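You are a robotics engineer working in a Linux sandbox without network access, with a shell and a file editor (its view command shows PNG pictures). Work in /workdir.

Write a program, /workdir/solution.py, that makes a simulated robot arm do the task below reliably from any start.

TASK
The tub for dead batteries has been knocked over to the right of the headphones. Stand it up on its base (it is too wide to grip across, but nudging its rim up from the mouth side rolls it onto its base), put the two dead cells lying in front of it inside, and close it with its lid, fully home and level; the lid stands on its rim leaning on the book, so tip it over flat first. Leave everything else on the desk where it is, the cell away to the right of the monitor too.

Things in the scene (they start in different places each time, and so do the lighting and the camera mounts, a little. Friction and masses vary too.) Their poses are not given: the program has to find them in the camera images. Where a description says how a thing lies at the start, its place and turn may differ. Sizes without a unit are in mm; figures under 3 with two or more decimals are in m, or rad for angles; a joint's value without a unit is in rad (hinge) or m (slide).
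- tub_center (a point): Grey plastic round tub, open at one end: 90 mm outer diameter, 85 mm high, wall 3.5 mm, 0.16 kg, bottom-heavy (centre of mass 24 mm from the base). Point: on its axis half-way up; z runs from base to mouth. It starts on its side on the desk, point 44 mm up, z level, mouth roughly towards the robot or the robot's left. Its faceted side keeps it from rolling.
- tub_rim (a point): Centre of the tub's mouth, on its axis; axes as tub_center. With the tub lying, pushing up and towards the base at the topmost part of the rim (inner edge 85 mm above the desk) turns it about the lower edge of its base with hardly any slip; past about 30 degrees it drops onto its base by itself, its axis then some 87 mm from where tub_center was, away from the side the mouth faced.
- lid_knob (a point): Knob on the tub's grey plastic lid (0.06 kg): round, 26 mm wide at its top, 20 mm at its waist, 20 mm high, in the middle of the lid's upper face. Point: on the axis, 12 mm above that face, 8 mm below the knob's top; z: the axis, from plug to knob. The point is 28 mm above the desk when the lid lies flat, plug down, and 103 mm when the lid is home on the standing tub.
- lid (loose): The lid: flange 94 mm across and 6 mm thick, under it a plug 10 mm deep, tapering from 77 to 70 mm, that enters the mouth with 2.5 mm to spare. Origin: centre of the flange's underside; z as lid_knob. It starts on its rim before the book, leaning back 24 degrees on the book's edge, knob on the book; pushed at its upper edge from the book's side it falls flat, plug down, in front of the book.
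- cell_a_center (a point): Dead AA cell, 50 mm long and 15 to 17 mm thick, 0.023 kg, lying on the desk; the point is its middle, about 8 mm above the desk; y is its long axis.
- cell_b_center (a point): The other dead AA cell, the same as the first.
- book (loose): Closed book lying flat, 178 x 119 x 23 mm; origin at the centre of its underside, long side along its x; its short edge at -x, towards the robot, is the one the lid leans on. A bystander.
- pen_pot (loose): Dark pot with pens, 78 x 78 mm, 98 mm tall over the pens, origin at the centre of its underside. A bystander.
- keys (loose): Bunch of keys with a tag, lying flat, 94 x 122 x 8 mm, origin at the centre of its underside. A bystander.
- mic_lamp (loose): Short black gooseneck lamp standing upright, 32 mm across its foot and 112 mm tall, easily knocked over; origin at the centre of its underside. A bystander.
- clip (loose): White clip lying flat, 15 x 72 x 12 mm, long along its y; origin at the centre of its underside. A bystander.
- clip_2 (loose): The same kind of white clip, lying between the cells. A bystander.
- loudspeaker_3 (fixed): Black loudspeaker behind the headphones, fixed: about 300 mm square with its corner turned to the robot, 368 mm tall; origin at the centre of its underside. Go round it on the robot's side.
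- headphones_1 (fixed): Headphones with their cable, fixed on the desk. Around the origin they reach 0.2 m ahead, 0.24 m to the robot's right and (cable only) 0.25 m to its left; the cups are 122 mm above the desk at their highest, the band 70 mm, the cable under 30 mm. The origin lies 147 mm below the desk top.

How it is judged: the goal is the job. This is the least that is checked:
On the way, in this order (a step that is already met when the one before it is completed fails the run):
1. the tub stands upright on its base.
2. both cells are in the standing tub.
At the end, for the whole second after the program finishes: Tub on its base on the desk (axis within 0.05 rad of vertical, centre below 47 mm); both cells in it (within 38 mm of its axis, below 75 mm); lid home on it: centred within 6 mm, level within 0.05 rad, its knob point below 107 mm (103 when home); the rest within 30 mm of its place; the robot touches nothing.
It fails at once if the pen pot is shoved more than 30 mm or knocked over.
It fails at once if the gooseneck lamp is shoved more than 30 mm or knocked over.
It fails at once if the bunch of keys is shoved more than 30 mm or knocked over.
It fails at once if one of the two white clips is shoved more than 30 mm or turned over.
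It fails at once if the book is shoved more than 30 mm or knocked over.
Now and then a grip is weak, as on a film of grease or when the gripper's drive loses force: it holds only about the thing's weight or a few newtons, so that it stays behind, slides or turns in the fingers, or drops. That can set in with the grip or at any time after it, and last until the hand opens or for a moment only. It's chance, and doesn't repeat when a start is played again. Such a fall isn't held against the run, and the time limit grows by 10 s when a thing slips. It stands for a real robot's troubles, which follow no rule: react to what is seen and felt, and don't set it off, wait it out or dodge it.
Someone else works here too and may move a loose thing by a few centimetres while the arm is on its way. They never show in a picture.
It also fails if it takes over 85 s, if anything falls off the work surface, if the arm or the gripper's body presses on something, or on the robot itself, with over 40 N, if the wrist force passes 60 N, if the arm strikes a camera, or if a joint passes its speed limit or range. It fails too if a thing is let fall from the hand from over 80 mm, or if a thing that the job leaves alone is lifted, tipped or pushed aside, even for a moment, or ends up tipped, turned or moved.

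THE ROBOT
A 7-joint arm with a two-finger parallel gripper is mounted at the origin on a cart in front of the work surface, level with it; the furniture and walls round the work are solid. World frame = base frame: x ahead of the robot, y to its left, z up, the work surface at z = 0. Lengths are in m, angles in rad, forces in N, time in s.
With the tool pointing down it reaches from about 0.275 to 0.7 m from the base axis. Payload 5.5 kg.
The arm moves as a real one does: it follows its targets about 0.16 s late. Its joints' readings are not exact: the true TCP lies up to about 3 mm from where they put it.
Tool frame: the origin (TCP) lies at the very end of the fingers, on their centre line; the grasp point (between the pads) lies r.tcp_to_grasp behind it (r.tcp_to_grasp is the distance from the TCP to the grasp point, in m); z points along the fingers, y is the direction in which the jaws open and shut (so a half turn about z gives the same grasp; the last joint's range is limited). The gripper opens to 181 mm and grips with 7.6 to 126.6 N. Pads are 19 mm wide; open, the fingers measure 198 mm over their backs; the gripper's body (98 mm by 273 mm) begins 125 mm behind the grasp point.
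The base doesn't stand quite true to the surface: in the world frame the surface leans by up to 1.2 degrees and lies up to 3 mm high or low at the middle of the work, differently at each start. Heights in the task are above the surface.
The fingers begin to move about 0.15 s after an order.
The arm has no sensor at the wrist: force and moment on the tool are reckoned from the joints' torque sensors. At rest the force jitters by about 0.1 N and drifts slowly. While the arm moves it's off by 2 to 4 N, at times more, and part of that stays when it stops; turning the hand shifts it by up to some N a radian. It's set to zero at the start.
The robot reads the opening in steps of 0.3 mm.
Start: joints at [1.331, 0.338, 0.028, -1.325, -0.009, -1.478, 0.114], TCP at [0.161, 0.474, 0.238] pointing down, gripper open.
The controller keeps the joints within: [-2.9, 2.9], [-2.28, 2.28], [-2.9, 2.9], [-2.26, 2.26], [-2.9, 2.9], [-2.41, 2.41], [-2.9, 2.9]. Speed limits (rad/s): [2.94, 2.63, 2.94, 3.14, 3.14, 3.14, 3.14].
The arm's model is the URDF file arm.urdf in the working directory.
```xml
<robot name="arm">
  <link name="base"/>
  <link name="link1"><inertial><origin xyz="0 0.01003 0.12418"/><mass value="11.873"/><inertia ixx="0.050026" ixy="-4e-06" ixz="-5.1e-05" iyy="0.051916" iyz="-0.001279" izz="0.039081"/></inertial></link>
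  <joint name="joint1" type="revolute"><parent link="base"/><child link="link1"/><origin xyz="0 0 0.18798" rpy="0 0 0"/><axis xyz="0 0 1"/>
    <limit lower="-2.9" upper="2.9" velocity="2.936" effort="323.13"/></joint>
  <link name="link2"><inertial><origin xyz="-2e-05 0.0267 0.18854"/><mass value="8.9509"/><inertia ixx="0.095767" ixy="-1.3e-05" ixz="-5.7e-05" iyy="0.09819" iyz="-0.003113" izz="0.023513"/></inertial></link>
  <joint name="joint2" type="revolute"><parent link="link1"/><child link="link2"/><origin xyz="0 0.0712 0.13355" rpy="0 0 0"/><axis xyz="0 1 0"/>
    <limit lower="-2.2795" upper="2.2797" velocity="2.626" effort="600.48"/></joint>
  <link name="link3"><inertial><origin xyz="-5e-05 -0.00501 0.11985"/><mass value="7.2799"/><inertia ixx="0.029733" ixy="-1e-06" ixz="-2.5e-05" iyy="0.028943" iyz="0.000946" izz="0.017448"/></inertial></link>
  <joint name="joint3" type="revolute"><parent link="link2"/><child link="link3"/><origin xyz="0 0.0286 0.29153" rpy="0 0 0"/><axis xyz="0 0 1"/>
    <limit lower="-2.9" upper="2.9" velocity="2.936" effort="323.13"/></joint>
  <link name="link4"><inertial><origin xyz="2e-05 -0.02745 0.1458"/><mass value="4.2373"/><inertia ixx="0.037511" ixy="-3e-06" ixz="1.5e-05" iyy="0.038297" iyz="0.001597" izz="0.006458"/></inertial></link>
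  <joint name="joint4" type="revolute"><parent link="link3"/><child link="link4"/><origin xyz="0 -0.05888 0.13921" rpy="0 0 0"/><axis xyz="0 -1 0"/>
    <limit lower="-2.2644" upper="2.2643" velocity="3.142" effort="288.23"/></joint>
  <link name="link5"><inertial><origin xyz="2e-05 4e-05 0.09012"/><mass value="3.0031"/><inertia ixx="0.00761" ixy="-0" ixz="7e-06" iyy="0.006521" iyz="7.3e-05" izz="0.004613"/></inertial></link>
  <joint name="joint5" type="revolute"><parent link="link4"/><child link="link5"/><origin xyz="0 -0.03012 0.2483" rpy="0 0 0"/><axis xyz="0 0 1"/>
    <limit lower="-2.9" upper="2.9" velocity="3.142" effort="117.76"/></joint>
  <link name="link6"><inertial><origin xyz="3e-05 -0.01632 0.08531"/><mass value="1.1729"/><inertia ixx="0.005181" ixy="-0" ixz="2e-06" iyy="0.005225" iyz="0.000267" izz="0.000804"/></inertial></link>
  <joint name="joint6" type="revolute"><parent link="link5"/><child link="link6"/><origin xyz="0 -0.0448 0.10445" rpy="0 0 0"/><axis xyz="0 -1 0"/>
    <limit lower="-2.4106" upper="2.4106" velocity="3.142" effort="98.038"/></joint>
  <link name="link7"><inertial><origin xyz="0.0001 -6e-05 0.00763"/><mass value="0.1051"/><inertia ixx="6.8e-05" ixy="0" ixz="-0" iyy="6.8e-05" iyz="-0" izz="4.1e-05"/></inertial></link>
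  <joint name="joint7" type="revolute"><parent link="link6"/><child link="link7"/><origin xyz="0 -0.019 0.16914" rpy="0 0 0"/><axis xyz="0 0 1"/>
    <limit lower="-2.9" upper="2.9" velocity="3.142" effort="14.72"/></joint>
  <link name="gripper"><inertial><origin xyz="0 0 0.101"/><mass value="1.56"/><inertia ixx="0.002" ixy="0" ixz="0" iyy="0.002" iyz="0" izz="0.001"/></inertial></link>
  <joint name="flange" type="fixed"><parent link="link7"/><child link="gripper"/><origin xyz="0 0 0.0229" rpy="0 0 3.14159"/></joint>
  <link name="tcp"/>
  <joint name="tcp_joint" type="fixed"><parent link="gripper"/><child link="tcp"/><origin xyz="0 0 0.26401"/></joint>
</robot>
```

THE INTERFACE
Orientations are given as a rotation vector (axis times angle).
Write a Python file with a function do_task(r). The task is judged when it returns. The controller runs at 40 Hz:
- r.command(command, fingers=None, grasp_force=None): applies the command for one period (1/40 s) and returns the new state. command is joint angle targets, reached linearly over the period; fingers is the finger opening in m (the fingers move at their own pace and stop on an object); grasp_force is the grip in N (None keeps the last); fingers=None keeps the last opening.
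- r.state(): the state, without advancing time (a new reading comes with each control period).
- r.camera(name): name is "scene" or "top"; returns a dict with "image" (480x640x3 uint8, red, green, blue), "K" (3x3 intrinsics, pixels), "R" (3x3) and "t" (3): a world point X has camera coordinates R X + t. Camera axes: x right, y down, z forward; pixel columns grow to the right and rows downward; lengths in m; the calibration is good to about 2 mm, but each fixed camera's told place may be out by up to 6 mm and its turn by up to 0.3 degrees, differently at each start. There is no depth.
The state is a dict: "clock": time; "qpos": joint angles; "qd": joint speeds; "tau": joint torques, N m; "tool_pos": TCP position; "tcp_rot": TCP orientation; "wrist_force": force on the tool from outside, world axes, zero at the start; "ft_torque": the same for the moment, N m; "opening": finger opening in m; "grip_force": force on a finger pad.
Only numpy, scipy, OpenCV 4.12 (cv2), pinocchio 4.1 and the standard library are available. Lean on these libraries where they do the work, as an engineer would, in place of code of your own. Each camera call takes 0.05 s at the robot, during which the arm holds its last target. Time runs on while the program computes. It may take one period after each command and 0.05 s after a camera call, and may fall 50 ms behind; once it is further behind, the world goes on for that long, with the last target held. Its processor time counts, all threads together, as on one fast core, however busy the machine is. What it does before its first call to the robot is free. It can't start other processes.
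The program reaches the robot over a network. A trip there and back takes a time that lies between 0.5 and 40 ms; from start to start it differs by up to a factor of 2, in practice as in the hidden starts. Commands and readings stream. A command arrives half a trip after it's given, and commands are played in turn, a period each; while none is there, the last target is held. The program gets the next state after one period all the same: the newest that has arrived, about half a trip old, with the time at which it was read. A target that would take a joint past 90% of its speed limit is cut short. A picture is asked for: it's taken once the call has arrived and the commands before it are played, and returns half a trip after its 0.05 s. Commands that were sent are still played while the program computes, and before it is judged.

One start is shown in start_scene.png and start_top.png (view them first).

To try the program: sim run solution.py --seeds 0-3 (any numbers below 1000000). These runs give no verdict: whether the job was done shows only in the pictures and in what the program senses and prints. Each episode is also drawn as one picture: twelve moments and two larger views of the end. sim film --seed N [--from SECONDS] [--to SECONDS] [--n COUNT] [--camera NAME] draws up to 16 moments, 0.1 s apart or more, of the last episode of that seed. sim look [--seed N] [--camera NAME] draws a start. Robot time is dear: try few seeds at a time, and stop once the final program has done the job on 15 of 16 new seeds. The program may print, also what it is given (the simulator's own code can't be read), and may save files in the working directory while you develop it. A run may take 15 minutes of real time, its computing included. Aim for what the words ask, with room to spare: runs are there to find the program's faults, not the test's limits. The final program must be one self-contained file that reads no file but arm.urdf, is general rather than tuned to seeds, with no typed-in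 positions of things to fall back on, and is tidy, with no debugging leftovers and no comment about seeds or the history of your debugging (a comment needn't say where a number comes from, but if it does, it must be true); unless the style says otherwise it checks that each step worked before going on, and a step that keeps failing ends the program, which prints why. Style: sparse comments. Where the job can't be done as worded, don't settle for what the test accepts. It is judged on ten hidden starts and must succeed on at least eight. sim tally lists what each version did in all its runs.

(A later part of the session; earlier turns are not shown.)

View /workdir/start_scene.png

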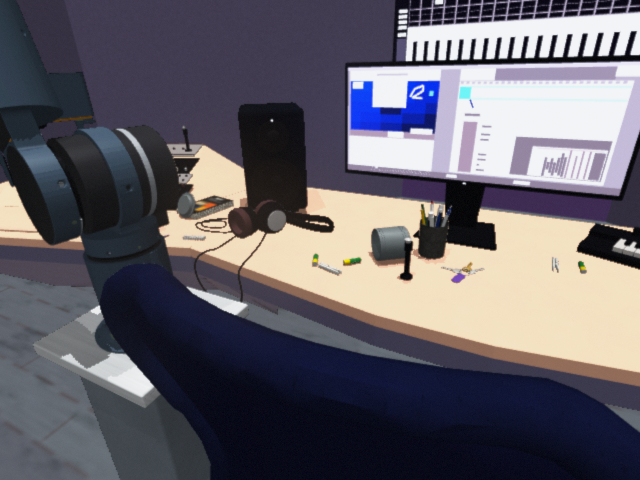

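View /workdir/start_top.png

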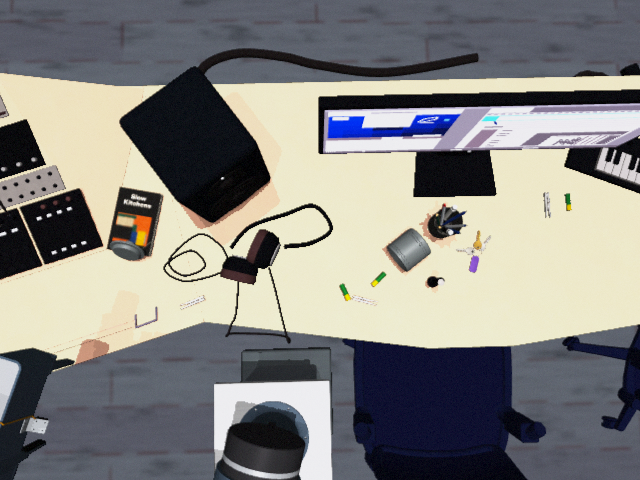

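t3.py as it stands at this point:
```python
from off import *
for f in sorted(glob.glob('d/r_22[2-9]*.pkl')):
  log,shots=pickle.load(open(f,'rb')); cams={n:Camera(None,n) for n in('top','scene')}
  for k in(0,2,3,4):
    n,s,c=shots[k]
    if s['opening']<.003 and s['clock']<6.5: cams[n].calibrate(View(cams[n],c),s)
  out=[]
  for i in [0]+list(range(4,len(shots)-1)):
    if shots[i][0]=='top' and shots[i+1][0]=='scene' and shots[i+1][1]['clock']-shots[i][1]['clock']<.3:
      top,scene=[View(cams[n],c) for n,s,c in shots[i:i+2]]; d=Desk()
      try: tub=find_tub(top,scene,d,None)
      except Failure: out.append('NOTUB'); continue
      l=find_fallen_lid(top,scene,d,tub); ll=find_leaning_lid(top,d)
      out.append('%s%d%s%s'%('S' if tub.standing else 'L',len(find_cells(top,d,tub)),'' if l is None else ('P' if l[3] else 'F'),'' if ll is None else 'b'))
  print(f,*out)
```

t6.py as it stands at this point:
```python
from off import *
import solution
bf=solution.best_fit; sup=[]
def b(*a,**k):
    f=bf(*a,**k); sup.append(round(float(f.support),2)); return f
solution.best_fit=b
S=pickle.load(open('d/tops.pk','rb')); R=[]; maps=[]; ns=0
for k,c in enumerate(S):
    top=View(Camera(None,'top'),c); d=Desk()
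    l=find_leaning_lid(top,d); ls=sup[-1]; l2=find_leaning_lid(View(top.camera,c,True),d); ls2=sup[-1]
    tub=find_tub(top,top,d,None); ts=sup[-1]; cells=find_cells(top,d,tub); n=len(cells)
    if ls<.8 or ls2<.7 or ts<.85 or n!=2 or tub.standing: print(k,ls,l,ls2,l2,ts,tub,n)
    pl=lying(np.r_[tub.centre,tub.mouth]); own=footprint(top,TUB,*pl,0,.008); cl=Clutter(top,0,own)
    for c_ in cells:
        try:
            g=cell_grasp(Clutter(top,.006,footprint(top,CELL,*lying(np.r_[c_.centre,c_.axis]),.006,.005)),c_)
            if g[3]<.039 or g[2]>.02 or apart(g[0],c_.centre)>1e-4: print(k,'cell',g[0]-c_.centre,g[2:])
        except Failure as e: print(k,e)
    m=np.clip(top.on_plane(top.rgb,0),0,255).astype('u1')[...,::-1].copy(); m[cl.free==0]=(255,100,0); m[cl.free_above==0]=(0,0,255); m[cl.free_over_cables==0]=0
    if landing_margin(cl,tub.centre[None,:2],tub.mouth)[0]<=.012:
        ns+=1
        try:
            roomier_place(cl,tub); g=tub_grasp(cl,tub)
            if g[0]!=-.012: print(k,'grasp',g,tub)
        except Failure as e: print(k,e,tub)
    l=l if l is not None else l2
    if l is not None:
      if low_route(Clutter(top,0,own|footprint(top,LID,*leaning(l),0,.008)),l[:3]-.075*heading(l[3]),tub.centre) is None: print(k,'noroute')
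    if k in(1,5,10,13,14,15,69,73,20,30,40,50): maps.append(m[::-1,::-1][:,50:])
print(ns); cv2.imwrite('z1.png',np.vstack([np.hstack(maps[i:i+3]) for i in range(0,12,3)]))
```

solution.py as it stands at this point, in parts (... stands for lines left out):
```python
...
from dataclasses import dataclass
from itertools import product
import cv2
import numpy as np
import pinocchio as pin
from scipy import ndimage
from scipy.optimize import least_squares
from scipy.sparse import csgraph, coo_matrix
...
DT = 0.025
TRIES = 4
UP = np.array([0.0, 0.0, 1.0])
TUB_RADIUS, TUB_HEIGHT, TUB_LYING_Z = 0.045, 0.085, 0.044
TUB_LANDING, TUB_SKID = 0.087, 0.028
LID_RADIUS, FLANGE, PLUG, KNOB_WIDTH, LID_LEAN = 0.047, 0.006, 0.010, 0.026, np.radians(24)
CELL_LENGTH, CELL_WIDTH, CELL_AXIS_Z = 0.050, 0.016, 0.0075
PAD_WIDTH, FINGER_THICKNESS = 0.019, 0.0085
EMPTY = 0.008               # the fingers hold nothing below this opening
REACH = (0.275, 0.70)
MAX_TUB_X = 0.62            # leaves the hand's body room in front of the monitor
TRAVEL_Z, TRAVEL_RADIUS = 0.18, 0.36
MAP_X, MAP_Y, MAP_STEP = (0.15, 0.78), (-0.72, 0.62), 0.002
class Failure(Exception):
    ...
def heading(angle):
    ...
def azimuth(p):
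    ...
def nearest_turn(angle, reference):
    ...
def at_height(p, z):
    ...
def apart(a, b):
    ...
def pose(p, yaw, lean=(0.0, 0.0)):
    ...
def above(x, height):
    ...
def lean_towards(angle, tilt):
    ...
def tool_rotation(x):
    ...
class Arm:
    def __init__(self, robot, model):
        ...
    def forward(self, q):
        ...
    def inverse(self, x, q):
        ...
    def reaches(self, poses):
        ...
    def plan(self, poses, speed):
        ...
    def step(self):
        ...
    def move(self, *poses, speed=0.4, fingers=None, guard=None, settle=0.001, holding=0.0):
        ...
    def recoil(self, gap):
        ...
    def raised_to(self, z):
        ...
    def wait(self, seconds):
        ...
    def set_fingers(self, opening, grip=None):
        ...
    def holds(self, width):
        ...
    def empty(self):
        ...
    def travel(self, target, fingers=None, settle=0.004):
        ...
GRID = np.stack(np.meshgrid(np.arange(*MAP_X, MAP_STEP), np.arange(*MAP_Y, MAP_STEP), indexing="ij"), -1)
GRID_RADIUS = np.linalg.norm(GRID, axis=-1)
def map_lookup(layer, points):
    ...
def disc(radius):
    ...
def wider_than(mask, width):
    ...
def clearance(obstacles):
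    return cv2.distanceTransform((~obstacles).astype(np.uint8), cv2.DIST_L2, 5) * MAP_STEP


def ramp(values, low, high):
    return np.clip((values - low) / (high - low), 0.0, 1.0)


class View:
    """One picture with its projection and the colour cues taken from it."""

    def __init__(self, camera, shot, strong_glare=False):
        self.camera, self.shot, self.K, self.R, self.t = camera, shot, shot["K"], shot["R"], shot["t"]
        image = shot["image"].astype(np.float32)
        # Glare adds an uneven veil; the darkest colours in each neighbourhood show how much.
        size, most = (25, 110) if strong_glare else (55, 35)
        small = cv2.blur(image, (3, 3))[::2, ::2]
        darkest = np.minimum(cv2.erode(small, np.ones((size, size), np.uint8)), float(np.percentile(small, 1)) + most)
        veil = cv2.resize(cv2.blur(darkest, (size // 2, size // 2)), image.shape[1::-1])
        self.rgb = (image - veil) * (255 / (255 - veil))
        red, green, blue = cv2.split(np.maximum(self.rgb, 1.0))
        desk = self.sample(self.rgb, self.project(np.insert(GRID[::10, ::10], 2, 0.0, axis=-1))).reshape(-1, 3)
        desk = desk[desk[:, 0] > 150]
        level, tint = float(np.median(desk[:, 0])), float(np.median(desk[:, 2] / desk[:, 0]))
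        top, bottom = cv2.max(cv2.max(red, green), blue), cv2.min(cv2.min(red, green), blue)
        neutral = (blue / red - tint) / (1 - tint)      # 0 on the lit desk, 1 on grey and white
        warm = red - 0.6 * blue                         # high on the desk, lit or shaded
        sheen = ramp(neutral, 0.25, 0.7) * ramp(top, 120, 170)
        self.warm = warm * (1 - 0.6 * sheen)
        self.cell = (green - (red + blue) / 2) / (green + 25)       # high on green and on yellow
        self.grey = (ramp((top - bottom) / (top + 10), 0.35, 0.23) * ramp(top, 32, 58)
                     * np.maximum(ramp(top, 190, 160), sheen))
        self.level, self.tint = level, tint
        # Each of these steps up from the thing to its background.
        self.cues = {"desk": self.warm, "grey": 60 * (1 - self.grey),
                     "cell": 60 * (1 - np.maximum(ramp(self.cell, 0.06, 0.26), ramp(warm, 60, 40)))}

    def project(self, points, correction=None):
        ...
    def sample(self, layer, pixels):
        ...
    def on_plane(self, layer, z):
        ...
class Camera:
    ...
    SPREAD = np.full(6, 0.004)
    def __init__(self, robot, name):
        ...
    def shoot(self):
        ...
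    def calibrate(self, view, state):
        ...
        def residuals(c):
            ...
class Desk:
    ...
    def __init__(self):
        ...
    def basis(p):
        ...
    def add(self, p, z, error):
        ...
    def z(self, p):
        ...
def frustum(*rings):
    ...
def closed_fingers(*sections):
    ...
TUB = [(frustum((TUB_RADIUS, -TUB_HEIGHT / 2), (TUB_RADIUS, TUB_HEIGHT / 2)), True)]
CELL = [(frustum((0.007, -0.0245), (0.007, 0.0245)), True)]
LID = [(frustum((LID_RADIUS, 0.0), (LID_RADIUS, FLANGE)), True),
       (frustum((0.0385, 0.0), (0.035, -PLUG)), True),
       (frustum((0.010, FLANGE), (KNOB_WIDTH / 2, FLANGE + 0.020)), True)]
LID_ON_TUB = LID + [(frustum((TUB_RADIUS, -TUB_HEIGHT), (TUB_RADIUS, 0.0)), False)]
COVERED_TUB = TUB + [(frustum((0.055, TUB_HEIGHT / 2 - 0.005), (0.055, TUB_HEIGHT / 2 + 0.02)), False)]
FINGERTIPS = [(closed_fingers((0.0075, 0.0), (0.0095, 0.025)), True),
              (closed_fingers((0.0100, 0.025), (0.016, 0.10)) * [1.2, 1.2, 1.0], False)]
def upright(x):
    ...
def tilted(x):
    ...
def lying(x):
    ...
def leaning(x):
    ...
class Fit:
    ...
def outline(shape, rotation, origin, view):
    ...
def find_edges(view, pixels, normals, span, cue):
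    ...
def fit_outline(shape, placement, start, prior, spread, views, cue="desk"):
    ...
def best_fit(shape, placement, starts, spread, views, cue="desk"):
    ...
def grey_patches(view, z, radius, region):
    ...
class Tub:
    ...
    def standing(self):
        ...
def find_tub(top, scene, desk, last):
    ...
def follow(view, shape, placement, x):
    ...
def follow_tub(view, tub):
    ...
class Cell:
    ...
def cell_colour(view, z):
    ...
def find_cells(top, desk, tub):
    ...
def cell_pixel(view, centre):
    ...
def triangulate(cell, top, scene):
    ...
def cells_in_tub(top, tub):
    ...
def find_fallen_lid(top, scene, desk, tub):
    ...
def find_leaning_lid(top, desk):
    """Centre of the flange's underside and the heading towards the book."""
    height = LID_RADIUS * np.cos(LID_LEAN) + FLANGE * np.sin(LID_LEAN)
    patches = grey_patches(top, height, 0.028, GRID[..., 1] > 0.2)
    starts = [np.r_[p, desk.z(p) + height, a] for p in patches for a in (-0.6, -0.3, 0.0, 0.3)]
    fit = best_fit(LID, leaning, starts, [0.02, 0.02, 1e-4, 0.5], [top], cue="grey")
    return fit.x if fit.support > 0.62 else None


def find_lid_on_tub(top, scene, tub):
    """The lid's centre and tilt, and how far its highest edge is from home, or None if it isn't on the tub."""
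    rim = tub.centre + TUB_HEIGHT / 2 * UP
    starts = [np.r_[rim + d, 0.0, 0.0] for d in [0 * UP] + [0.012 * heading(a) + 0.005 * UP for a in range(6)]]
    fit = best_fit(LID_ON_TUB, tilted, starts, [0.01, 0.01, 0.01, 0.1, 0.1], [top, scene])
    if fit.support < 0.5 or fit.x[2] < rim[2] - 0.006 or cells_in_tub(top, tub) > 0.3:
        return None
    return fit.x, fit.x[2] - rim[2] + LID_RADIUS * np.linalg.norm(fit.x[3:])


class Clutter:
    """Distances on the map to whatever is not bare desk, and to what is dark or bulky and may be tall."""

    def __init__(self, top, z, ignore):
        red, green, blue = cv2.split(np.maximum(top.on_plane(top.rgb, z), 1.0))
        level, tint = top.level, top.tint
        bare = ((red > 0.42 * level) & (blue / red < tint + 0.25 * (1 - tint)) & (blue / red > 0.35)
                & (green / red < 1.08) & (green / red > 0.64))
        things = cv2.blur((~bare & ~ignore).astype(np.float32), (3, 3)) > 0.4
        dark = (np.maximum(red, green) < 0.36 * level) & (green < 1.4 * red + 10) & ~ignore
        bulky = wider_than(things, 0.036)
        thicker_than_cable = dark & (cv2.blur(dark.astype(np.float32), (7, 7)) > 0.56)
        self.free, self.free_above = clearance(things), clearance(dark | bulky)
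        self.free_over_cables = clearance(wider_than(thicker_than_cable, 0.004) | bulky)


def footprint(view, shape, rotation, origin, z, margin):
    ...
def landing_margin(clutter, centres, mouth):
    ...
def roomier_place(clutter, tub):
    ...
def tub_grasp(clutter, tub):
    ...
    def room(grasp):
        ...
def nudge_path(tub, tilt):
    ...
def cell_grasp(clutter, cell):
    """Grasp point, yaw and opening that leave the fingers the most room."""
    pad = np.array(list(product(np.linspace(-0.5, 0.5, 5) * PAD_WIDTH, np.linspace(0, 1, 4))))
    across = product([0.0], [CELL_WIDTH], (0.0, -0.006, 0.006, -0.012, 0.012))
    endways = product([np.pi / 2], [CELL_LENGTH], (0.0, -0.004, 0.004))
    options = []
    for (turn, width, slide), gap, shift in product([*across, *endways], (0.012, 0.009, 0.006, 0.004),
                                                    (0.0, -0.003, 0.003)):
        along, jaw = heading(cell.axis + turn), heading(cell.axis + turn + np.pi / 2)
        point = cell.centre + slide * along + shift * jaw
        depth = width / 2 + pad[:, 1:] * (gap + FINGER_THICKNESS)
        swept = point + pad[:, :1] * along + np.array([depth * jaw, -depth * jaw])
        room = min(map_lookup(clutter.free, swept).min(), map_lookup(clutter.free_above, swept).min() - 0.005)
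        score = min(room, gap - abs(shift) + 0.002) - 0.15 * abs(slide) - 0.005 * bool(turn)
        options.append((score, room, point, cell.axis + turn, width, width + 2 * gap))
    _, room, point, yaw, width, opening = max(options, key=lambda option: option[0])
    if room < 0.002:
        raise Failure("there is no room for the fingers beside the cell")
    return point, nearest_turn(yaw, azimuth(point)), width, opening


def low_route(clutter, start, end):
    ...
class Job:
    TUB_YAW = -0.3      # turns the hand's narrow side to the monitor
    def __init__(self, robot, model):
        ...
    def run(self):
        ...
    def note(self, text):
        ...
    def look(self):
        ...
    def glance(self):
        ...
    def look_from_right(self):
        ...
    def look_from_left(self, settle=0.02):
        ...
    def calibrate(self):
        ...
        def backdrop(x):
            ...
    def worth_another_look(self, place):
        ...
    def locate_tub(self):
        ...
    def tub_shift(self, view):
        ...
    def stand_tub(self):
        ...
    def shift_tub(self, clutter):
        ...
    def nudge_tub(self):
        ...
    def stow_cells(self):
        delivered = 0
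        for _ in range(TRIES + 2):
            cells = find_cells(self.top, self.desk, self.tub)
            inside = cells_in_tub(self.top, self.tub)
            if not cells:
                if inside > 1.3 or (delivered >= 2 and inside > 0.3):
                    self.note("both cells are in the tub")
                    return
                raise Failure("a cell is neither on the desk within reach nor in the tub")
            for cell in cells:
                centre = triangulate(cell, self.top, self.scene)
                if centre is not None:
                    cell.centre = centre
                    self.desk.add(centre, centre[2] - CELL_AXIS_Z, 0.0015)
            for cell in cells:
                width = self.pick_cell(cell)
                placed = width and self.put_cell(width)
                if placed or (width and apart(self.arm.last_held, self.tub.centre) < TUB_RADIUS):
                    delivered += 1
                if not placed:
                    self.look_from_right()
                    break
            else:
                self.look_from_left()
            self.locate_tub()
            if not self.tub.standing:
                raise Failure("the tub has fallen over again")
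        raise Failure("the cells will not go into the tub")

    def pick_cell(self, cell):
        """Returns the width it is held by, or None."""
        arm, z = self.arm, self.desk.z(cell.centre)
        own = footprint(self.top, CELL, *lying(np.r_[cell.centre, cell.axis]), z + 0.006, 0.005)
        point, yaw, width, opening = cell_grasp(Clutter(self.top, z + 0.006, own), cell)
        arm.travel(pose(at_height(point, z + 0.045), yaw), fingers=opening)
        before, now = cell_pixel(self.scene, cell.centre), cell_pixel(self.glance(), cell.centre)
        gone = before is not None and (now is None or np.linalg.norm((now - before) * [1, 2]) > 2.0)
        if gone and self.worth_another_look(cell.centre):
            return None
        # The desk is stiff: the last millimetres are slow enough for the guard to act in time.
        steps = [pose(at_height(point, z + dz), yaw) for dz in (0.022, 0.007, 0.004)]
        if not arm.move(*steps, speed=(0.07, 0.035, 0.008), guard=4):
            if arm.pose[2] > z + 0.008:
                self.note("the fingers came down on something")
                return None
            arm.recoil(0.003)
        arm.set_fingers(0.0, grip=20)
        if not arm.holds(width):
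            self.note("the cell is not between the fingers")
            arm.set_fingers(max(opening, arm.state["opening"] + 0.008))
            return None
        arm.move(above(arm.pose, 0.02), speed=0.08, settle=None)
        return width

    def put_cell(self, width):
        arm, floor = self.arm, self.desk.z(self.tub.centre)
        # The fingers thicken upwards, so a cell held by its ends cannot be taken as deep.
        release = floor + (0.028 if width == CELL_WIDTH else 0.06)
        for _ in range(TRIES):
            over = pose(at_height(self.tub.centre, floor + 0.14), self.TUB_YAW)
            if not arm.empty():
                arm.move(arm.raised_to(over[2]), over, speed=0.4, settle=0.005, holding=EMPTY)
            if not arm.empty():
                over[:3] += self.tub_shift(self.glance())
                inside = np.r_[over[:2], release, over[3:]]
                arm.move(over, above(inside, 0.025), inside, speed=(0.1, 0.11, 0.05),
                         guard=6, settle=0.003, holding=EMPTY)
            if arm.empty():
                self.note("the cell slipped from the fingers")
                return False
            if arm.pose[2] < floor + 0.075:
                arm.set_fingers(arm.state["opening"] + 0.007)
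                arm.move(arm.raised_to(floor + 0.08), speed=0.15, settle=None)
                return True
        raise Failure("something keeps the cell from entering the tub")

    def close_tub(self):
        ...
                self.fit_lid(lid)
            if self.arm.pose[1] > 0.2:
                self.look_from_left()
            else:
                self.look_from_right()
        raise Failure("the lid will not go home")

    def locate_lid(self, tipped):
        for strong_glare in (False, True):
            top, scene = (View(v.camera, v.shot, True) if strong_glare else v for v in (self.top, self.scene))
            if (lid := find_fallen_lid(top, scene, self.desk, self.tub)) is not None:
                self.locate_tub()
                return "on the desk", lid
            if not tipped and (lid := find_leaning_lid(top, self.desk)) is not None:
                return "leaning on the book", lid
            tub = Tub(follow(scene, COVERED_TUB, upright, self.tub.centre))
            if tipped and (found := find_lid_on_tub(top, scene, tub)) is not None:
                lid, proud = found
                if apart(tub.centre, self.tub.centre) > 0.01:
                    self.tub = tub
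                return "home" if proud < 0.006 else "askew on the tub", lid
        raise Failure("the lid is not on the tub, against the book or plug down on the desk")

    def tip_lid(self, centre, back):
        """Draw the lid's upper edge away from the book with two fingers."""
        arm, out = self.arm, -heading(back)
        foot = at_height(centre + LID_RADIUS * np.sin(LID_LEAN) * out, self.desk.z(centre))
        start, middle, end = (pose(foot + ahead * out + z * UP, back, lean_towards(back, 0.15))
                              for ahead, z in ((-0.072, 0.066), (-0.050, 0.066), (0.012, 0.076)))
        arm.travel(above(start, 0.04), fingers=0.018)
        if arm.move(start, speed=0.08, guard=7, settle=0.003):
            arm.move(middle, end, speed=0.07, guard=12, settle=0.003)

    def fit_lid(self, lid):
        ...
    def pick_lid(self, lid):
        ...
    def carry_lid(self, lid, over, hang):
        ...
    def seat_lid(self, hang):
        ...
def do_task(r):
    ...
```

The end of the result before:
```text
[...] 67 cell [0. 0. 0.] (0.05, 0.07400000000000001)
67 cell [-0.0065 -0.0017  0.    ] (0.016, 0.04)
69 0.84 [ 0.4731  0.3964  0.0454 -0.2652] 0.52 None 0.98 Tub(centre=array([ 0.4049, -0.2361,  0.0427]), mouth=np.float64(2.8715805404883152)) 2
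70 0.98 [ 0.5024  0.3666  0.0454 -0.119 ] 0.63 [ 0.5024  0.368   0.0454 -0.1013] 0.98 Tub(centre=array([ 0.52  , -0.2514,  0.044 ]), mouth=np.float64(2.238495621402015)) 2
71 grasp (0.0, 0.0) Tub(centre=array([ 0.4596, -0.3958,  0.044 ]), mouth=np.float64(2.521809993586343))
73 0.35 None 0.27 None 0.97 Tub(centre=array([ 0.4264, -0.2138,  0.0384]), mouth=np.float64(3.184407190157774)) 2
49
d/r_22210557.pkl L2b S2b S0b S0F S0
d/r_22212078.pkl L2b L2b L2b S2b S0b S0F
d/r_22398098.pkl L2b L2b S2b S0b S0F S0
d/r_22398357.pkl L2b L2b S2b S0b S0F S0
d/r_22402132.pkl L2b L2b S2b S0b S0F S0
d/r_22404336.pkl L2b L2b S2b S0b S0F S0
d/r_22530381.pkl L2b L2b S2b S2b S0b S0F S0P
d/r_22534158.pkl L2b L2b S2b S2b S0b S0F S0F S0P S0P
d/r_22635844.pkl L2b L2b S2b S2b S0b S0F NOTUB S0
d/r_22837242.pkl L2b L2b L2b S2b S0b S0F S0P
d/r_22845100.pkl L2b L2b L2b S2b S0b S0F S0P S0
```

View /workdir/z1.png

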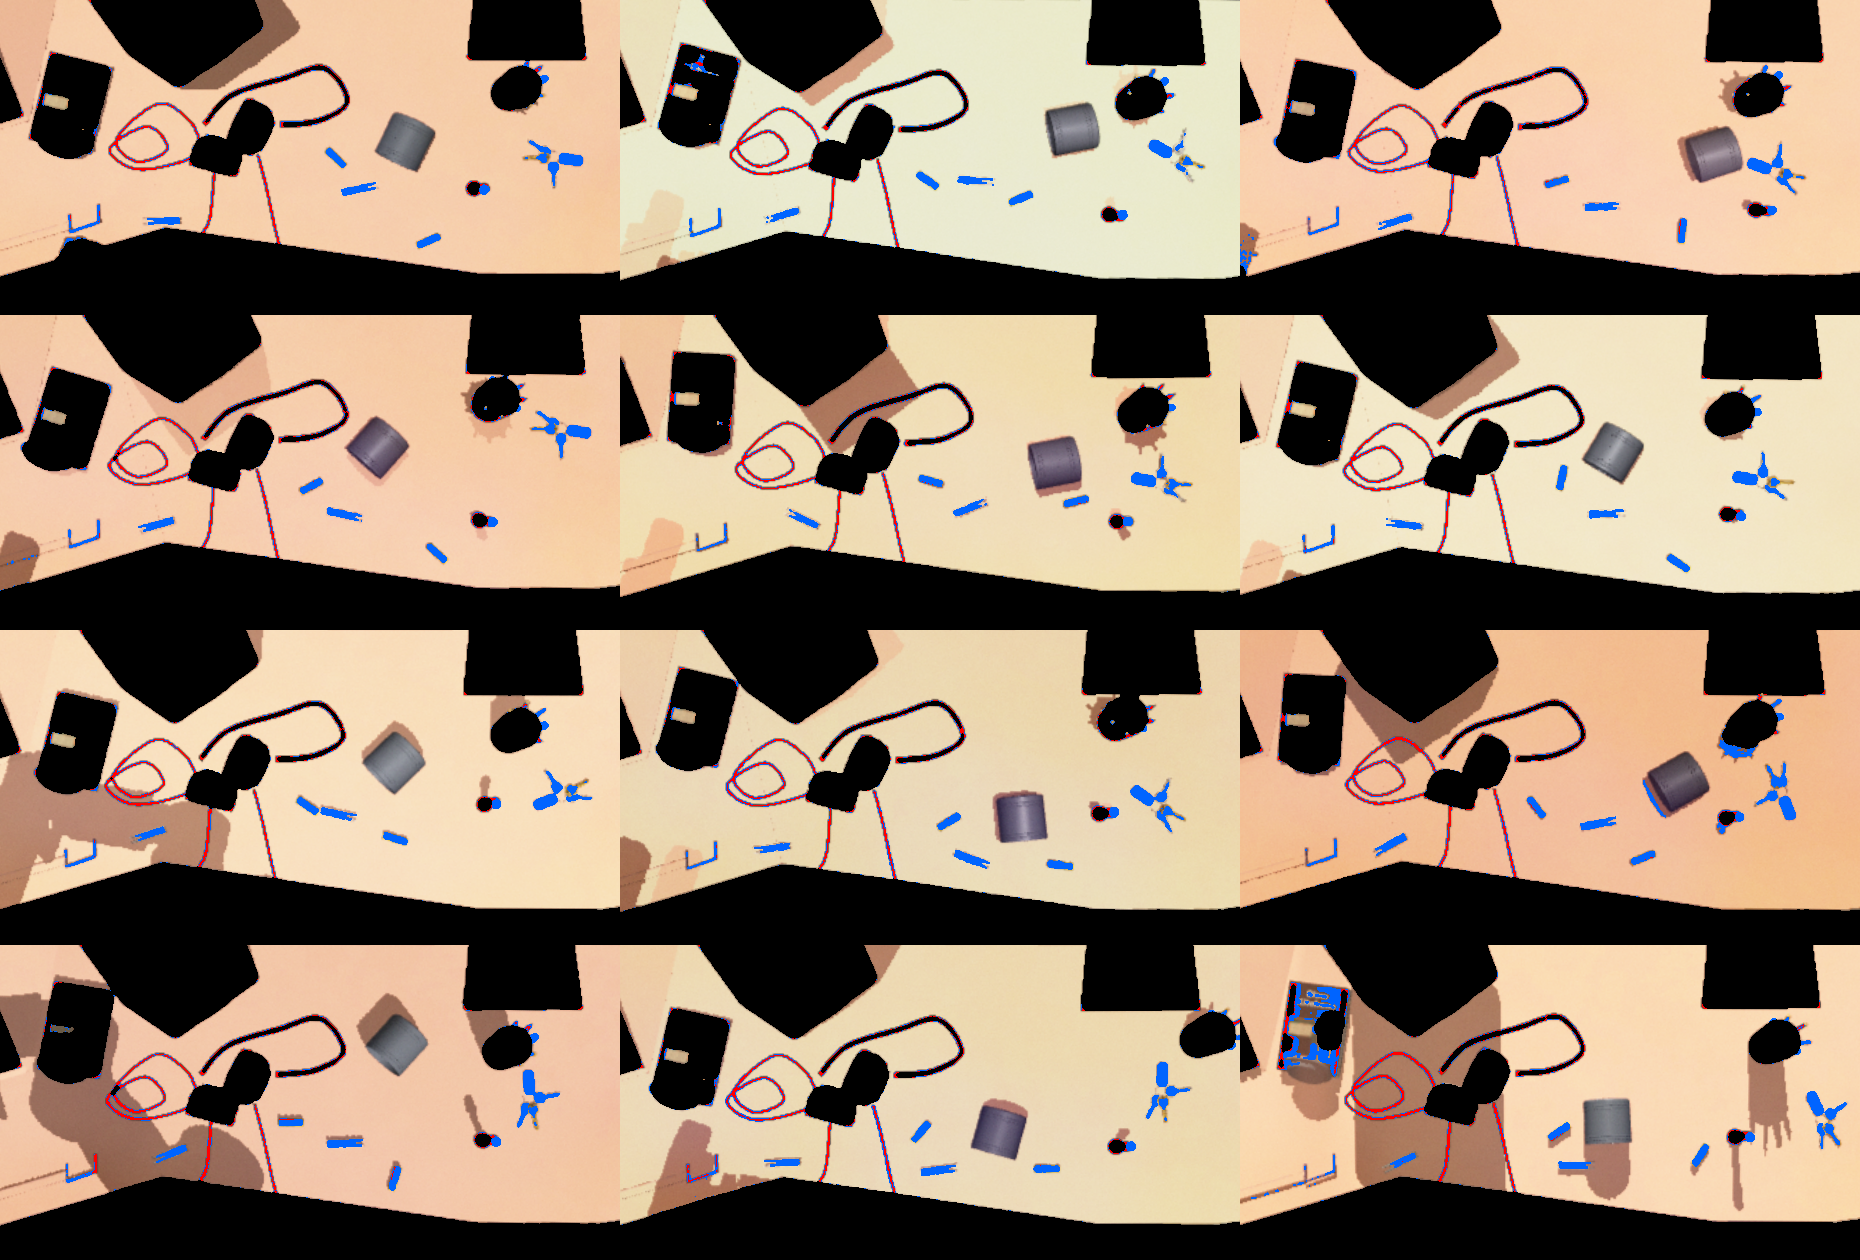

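```bash
cd /workdir; python3 - <<'E'
s=open('solution.py').read()
def rep(a,b,n=1):
    global s
    assert s.count(a)==n,(a,s.count(a)); s=s.replace(a,b)
def between(a,b,new):
    global s
    i=s.index(a);j=s.index(b,i); s=s[:i]+new+s[j:]
between("    def __init__(self, camera, shot, strong","        self.rgb =",'''    def __init__(self, camera, shot):
        self.camera, self.K, self.R, self.t = camera, shot["K"], shot["R"], shot["t"]
        image = shot["image"].astype(np.float32)
        veil = glare(image)
''')
rep("class View:",'''def glare(image):
    """The uneven veil over a picture, interpolated from its darkest spots."""
    darkest = cv2.erode(cv2.blur(image, (3, 3)), np.ones((25, 25), np.uint8))[4::8, 4::8].astype(float)
    weight = np.exp(-darkest.max(axis=2) / 12)
    veil = cv2.GaussianBlur(darkest * weight[..., None], (0, 0), 4) / cv2.GaussianBlur(weight, (0, 0), 4)[..., None]
    return cv2.resize(np.minimum(veil, 90).astype(np.float32), image.shape[1::-1])


class View:''')
between("    def locate_lid","    def tip_lid",'''    def locate_lid(self, tipped):
        if (lid := find_fallen_lid(self.top, self.scene, self.desk, self.tub)) is not None:
            self.locate_tub()
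            return "on the desk", lid
        if not tipped and (lid := find_leaning_lid(self.top, self.desk)) is not None:
            return "leaning on the book", lid
        centre = follow(self.scene, COVERED_TUB, upright, self.tub.centre)
        if apart(centre, self.tub.centre) > 0.01:
            self.tub.centre = centre
        if tipped and (found := find_lid_on_tub(self.top, self.scene, self.tub)) is not None:
            lid, proud = found
            return "home" if proud < 0.006 else "askew on the tub", lid
        raise Failure("the lid is not seen on the tub, against the book or plug down on the desk")

''')
rep("if fit.support > 0.62 else","if fit.support > 0.55 else")
open('solution.py','w').write(s)
s=open('t6.py').read()
rep("l2=find_leaning_lid(View(top.camera,c,True),d); ls2=sup[-1]","l2=None;ls2=1"); rep("(1,5,10,13,14,15,69,73,20,30,40,50)","(1,43,10,13,14,47,69,73,36,60,40,57)")
open('t6.py','w').write(s)
E
python3 t6.py; python3 t3.py
```

View /workdir/z1.png

```text
12 cell [0.0074 0.0094 0.    ] (0.016, 0.04)
14 cell [0. 0. 0.] (0.05, 0.07400000000000001)
19 0.73 [ 0.5168  0.3948  0.0454 -0.3345] 1 None 0.98 Tub(centre=array([ 0.5413, -0.4013,  0.0378]), mouth=np.float64(2.0686133876981696)) 2
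19 cell [0.003  0.0004 0.    ] (0.016, 0.04)
24 cell [-0.008 -0.009  0.   ] (0.016, 0.04)
28 grasp (0.0, 1.5707963267948966) Tub(centre=array([ 0.4662, -0.2386,  0.0503]), mouth=np.float64(3.2260630527980947))
36 grasp (0.0, 1.5707963267948966) Tub(centre=array([ 0.5343, -0.3877,  0.0455]), mouth=np.float64(3.249377535312589))
38 grasp (-0.025, 0.0) Tub(centre=array([ 0.3806, -0.3305,  0.048 ]), mouth=np.float64(3.0322156228749835))
43 there is no room for the fingers beside the cell
44 grasp (0.012, 0.0) Tub(centre=array([ 0.4491, -0.3666,  0.0411]), mouth=np.float64(2.085388173758903))
45 cell [0.0115 0.0035 0.    ] (0.016, 0.04)
46 cell [-0.0028 -0.0011  0.    ] (0.016, 0.04)
48 cell [-0.0105  0.0058  0.    ] (0.016, 0.04)
57 cell [0. 0. 0.] (0.05, 0.07400000000000001)
59 grasp (-0.025, 0.0) Tub(centre=array([ 0.4032, -0.3989,  0.049 ]), mouth=np.float64(2.849981716299961))
60 grasp (0.0, 1.5707963267948966) Tub(centre=array([ 0.4406, -0.3423,  0.0477]), mouth=np.float64(2.6984762149211043))
62 cell [0.0034 0.0049 0.    ] (0.016, 0.04)
64 grasp (0.0, 0.0) Tub(centre=array([ 0.4608, -0.3465,  0.0415]), mouth=np.float64(1.8932360510955633))
67 cell [0. 0. 0.] (0.05, 0.07400000000000001)
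67 cell [-0.0065 -0.0017  0.    ] (0.016, 0.04)
71 grasp (0.0, 0.0) Tub(centre=array([ 0.4596, -0.3958,  0.0438]), mouth=np.float64(2.5221222761642714))
73 0.35 None 1 None 0.97 Tub(centre=array([ 0.4264, -0.2138,  0.0382]), mouth=np.float64(3.184184564866884)) 2
49
d/r_22210557.pkl L2b S2b S0b S0F S0
d/r_22212078.pkl L2b L2b L2b S2b S0b S0F
d/r_22398098.pkl L2b L2b S2b S0b S0F S0
d/r_22398357.pkl L2b L2b S2b S0b S0F S0
d/r_22402132.pkl L2b L2b S2b S0b S0F S0
d/r_22404336.pkl L2b L2b S2b S0b S0F S0
d/r_22530381.pkl L2b L2b S2b S2b S0b S0F S0P
d/r_22534158.pkl L2b L2b S2b S2b S0b S0F S0F S0P S0P
d/r_22635844.pkl L2b L2b S2b S2b S0b S0F NOTUB S0
d/r_22837242.pkl L2b L2b L2b S2b S0b S0F S0P
d/r_22845100.pkl L2b L2b L2b S2b S0b S0F S0P S0
```

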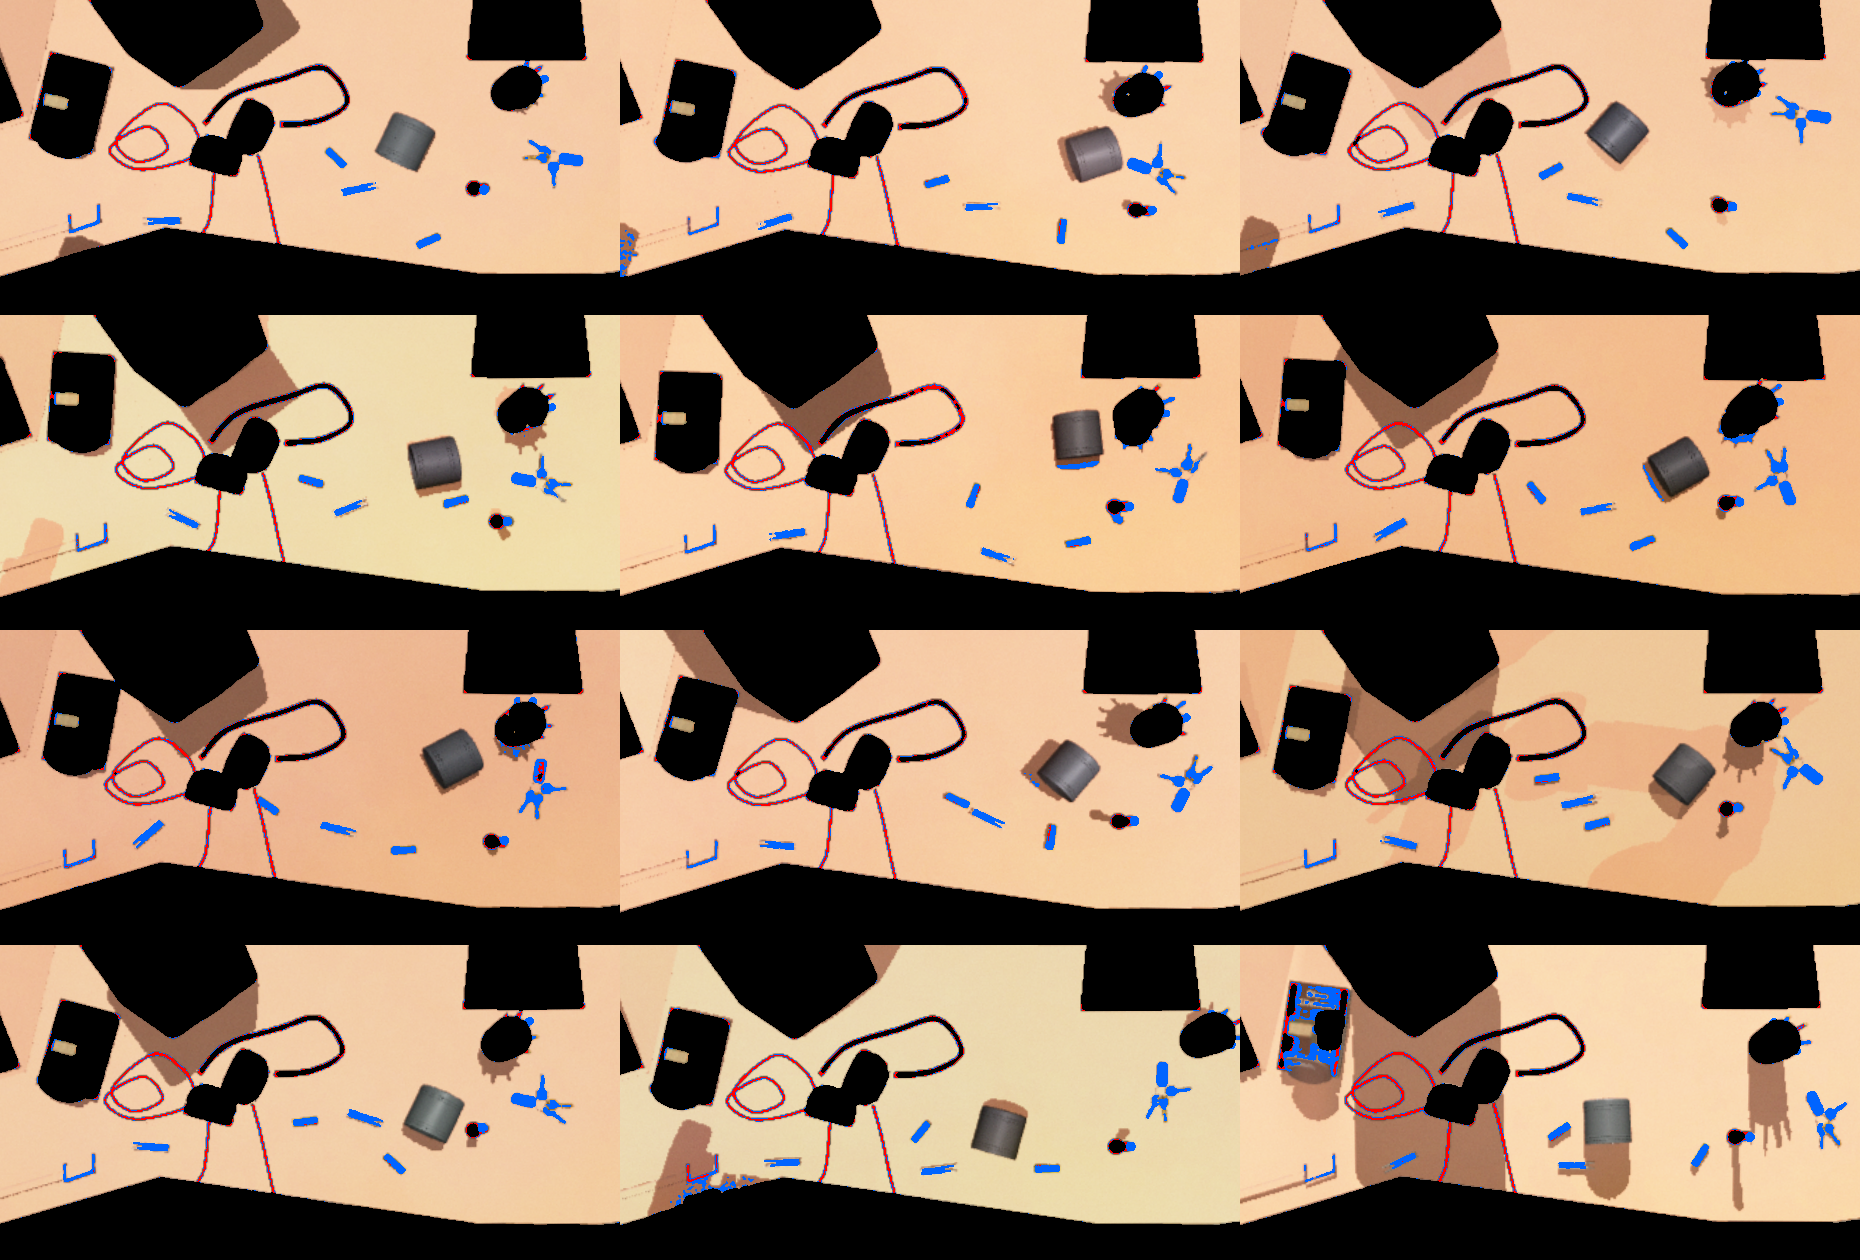

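```bash
cd /workdir; python3 - <<'E'
s=open('solution.py').read()
def rep(a,b,n=1):
    global s
    assert s.count(a)==n,(a,s.count(a)); s=s.replace(a,b)
rep("(blue / red > 0.35)","(blue / red > 0.28)")
rep("(0.0, -0.006, 0.006, -0.012, 0.012))","(0.0, -0.006, 0.006, -0.012, 0.012, -0.017, 0.017))")
rep("map_lookup(clutter.free_above, swept).min() - 0.005)","map_lookup(clutter.free_over_cables, swept).min() - 0.005)")
rep('"""Returns the width it is held by, or None."""','"""Returns the width it is held by and how far its middle lies along the pads, or None."""')
rep("        return width\n","        return width, (cell.centre - point) @ heading(yaw)\n")
rep('''                width = self.pick_cell(cell)
                placed = width and self.put_cell(width)
                if placed or (width and''','''                grip = self.pick_cell(cell)
                placed = grip and self.put_cell(*grip)
                if placed or (grip and''')
rep("def put_cell(self, width):","def put_cell(self, width, offset):")
rep("            over = pose(at_height(self.tub.centre, floor + 0.14), self.TUB_YAW)\n","            over = pose(at_height(middle, floor + 0.14), self.TUB_YAW)\n")
rep("        # The fingers thicken upwards","        middle = self.tub.centre - 0.7 * offset * heading(self.TUB_YAW)\n        # The fingers thicken upwards")
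rep('"""Distances on the map to whatever is not bare desk, and to what is dark or bulky and may be tall."""','"""Distances on the map: to anything, to what may be tall (dark or bulky), and to that less the cables."""')
open('solution.py','w').write(s)
E
python3 t6.py | grep -v grasp; cat solution.py wrap.txt > dev.py; for s in 100 105 220 227 241; do sim run dev.py --seeds $s > o$s.txt & done; wait; cat o100.txt o105.txt o220.txt o227.txt o241.txt | grep -vE "^ +(desk|cal) |^1 run"
```

```text
12 cell [0.0074 0.0094 0.    ] (0.016, 0.04)
14 cell [0. 0. 0.] (0.05, 0.07400000000000001)
19 0.73 [ 0.5168  0.3948  0.0454 -0.3345] 1 None 0.98 Tub(centre=array([ 0.5413, -0.4013,  0.0378]), mouth=np.float64(2.0686133876981696)) 2
19 cell [0.003  0.0004 0.    ] (0.016, 0.04)
24 cell [-0.008 -0.009  0.   ] (0.016, 0.04)
43 cell [-0.0098 -0.0139  0.    ] (0.016, 0.024)
48 cell [-0.0053  0.0029  0.    ] (0.016, 0.04)
57 cell [0. 0. 0.] (0.05, 0.07400000000000001)
62 cell [0.0034 0.0049 0.    ] (0.016, 0.04)
67 cell [0. 0. 0.] (0.05, 0.07400000000000001)
67 cell [-0.0091 -0.0079  0.    ] (0.016, 0.04)
73 0.35 None 1 None 0.97 Tub(centre=array([ 0.4264, -0.2138,  0.0382]), mouth=np.float64(3.184184564866884)) 2
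49
seed 100: ran (60.1 s, 0.62 s of it while the program computed)
  peaks (forces smoothed over 0.04 s; joint_speed as a share of its limit): {'wrist_N': 13.81, 'joint_speed': 0.6}
  printed:
      5.2 s  no room for the tub to land: shifting it first
     19.3 s  the tub stands
     37.9 s  both cells are in the tub
     37.9 s  the lid is leaning on the book
     43.1 s  the lid is on the desk
     58.5 s  the lid is home
    d/r_23541754.pkl
seed 100 drawn, picture: /workdir/pics/film_40_100.png
seed 105: ran (61.83 s, 0.64 s of it while the program computed)
  peaks (forces smoothed over 0.04 s; joint_speed as a share of its limit): {'wrist_N': 4.99, 'joint_speed': 0.61}; upsets: ['tub was moved 29 mm at 4.0 s']
  printed:
      6.9 s  something has been moved: looking again
      8.0 s  no room for the tub to land: shifting it first
     20.9 s  the tub stands
     39.6 s  both cells are in the tub
     39.6 s  the lid is leaning on the book
     44.6 s  the lid is on the desk
     60.3 s  the lid is home
    d/r_23550997.pkl
seed 105 drawn, picture: /workdir/pics/film_42_105.png
seed 220: ran (58.15 s, 0.7 s of it while the program computed)
  peaks (forces smoothed over 0.04 s; joint_speed as a share of its limit): {'wrist_N': 14.23, 'joint_speed': 0.61}
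  printed:
      4.9 s  no room for the tub to land: shifting it first
     19.0 s  the tub stands
     36.4 s  both cells are in the tub
     36.4 s  the lid is leaning on the book
     41.5 s  the lid is on the desk
     56.6 s  the lid is home
    d/r_23520115.pkl
seed 220 drawn, picture: /workdir/pics/film_39_220.png
seed 227: ran (62.98 s, 0.89 s of it while the program computed)
  peaks (forces smoothed over 0.04 s; joint_speed as a share of its limit): {'wrist_N': 14.26, 'joint_speed': 0.6}; upsets: ['tub was moved 24 mm at 4.4 s']
  printed:
      4.9 s  no room for the tub to land: shifting it first
      7.0 s  something has been moved: looking again
      8.4 s  no room for the tub to land: shifting it first
     22.0 s  the tub stands
     40.8 s  both cells are in the tub
     40.8 s  the lid is leaning on the book
     45.6 s  the lid is on the desk
     61.3 s  the lid is home
    d/r_23538930.pkl
seed 227 drawn, picture: /workdir/pics/film_38_227.png
seed 241: ran (58.64 s, 0.77 s of it while the program computed)
  peaks (forces smoothed over 0.04 s; joint_speed as a share of its limit): {'wrist_N': 12.6, 'joint_speed': 0.61}
  printed:
      5.0 s  no room for the tub to land: shifting it first
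     18.8 s  the tub stands
     36.8 s  both cells are in the tub
     36.8 s  the lid is leaning on the book
     41.5 s  the lid is on the desk
     57.1 s  the lid is home
    d/r_23526623.pkl
seed 241 drawn, picture: /workdir/pics/film_41_241.png
```

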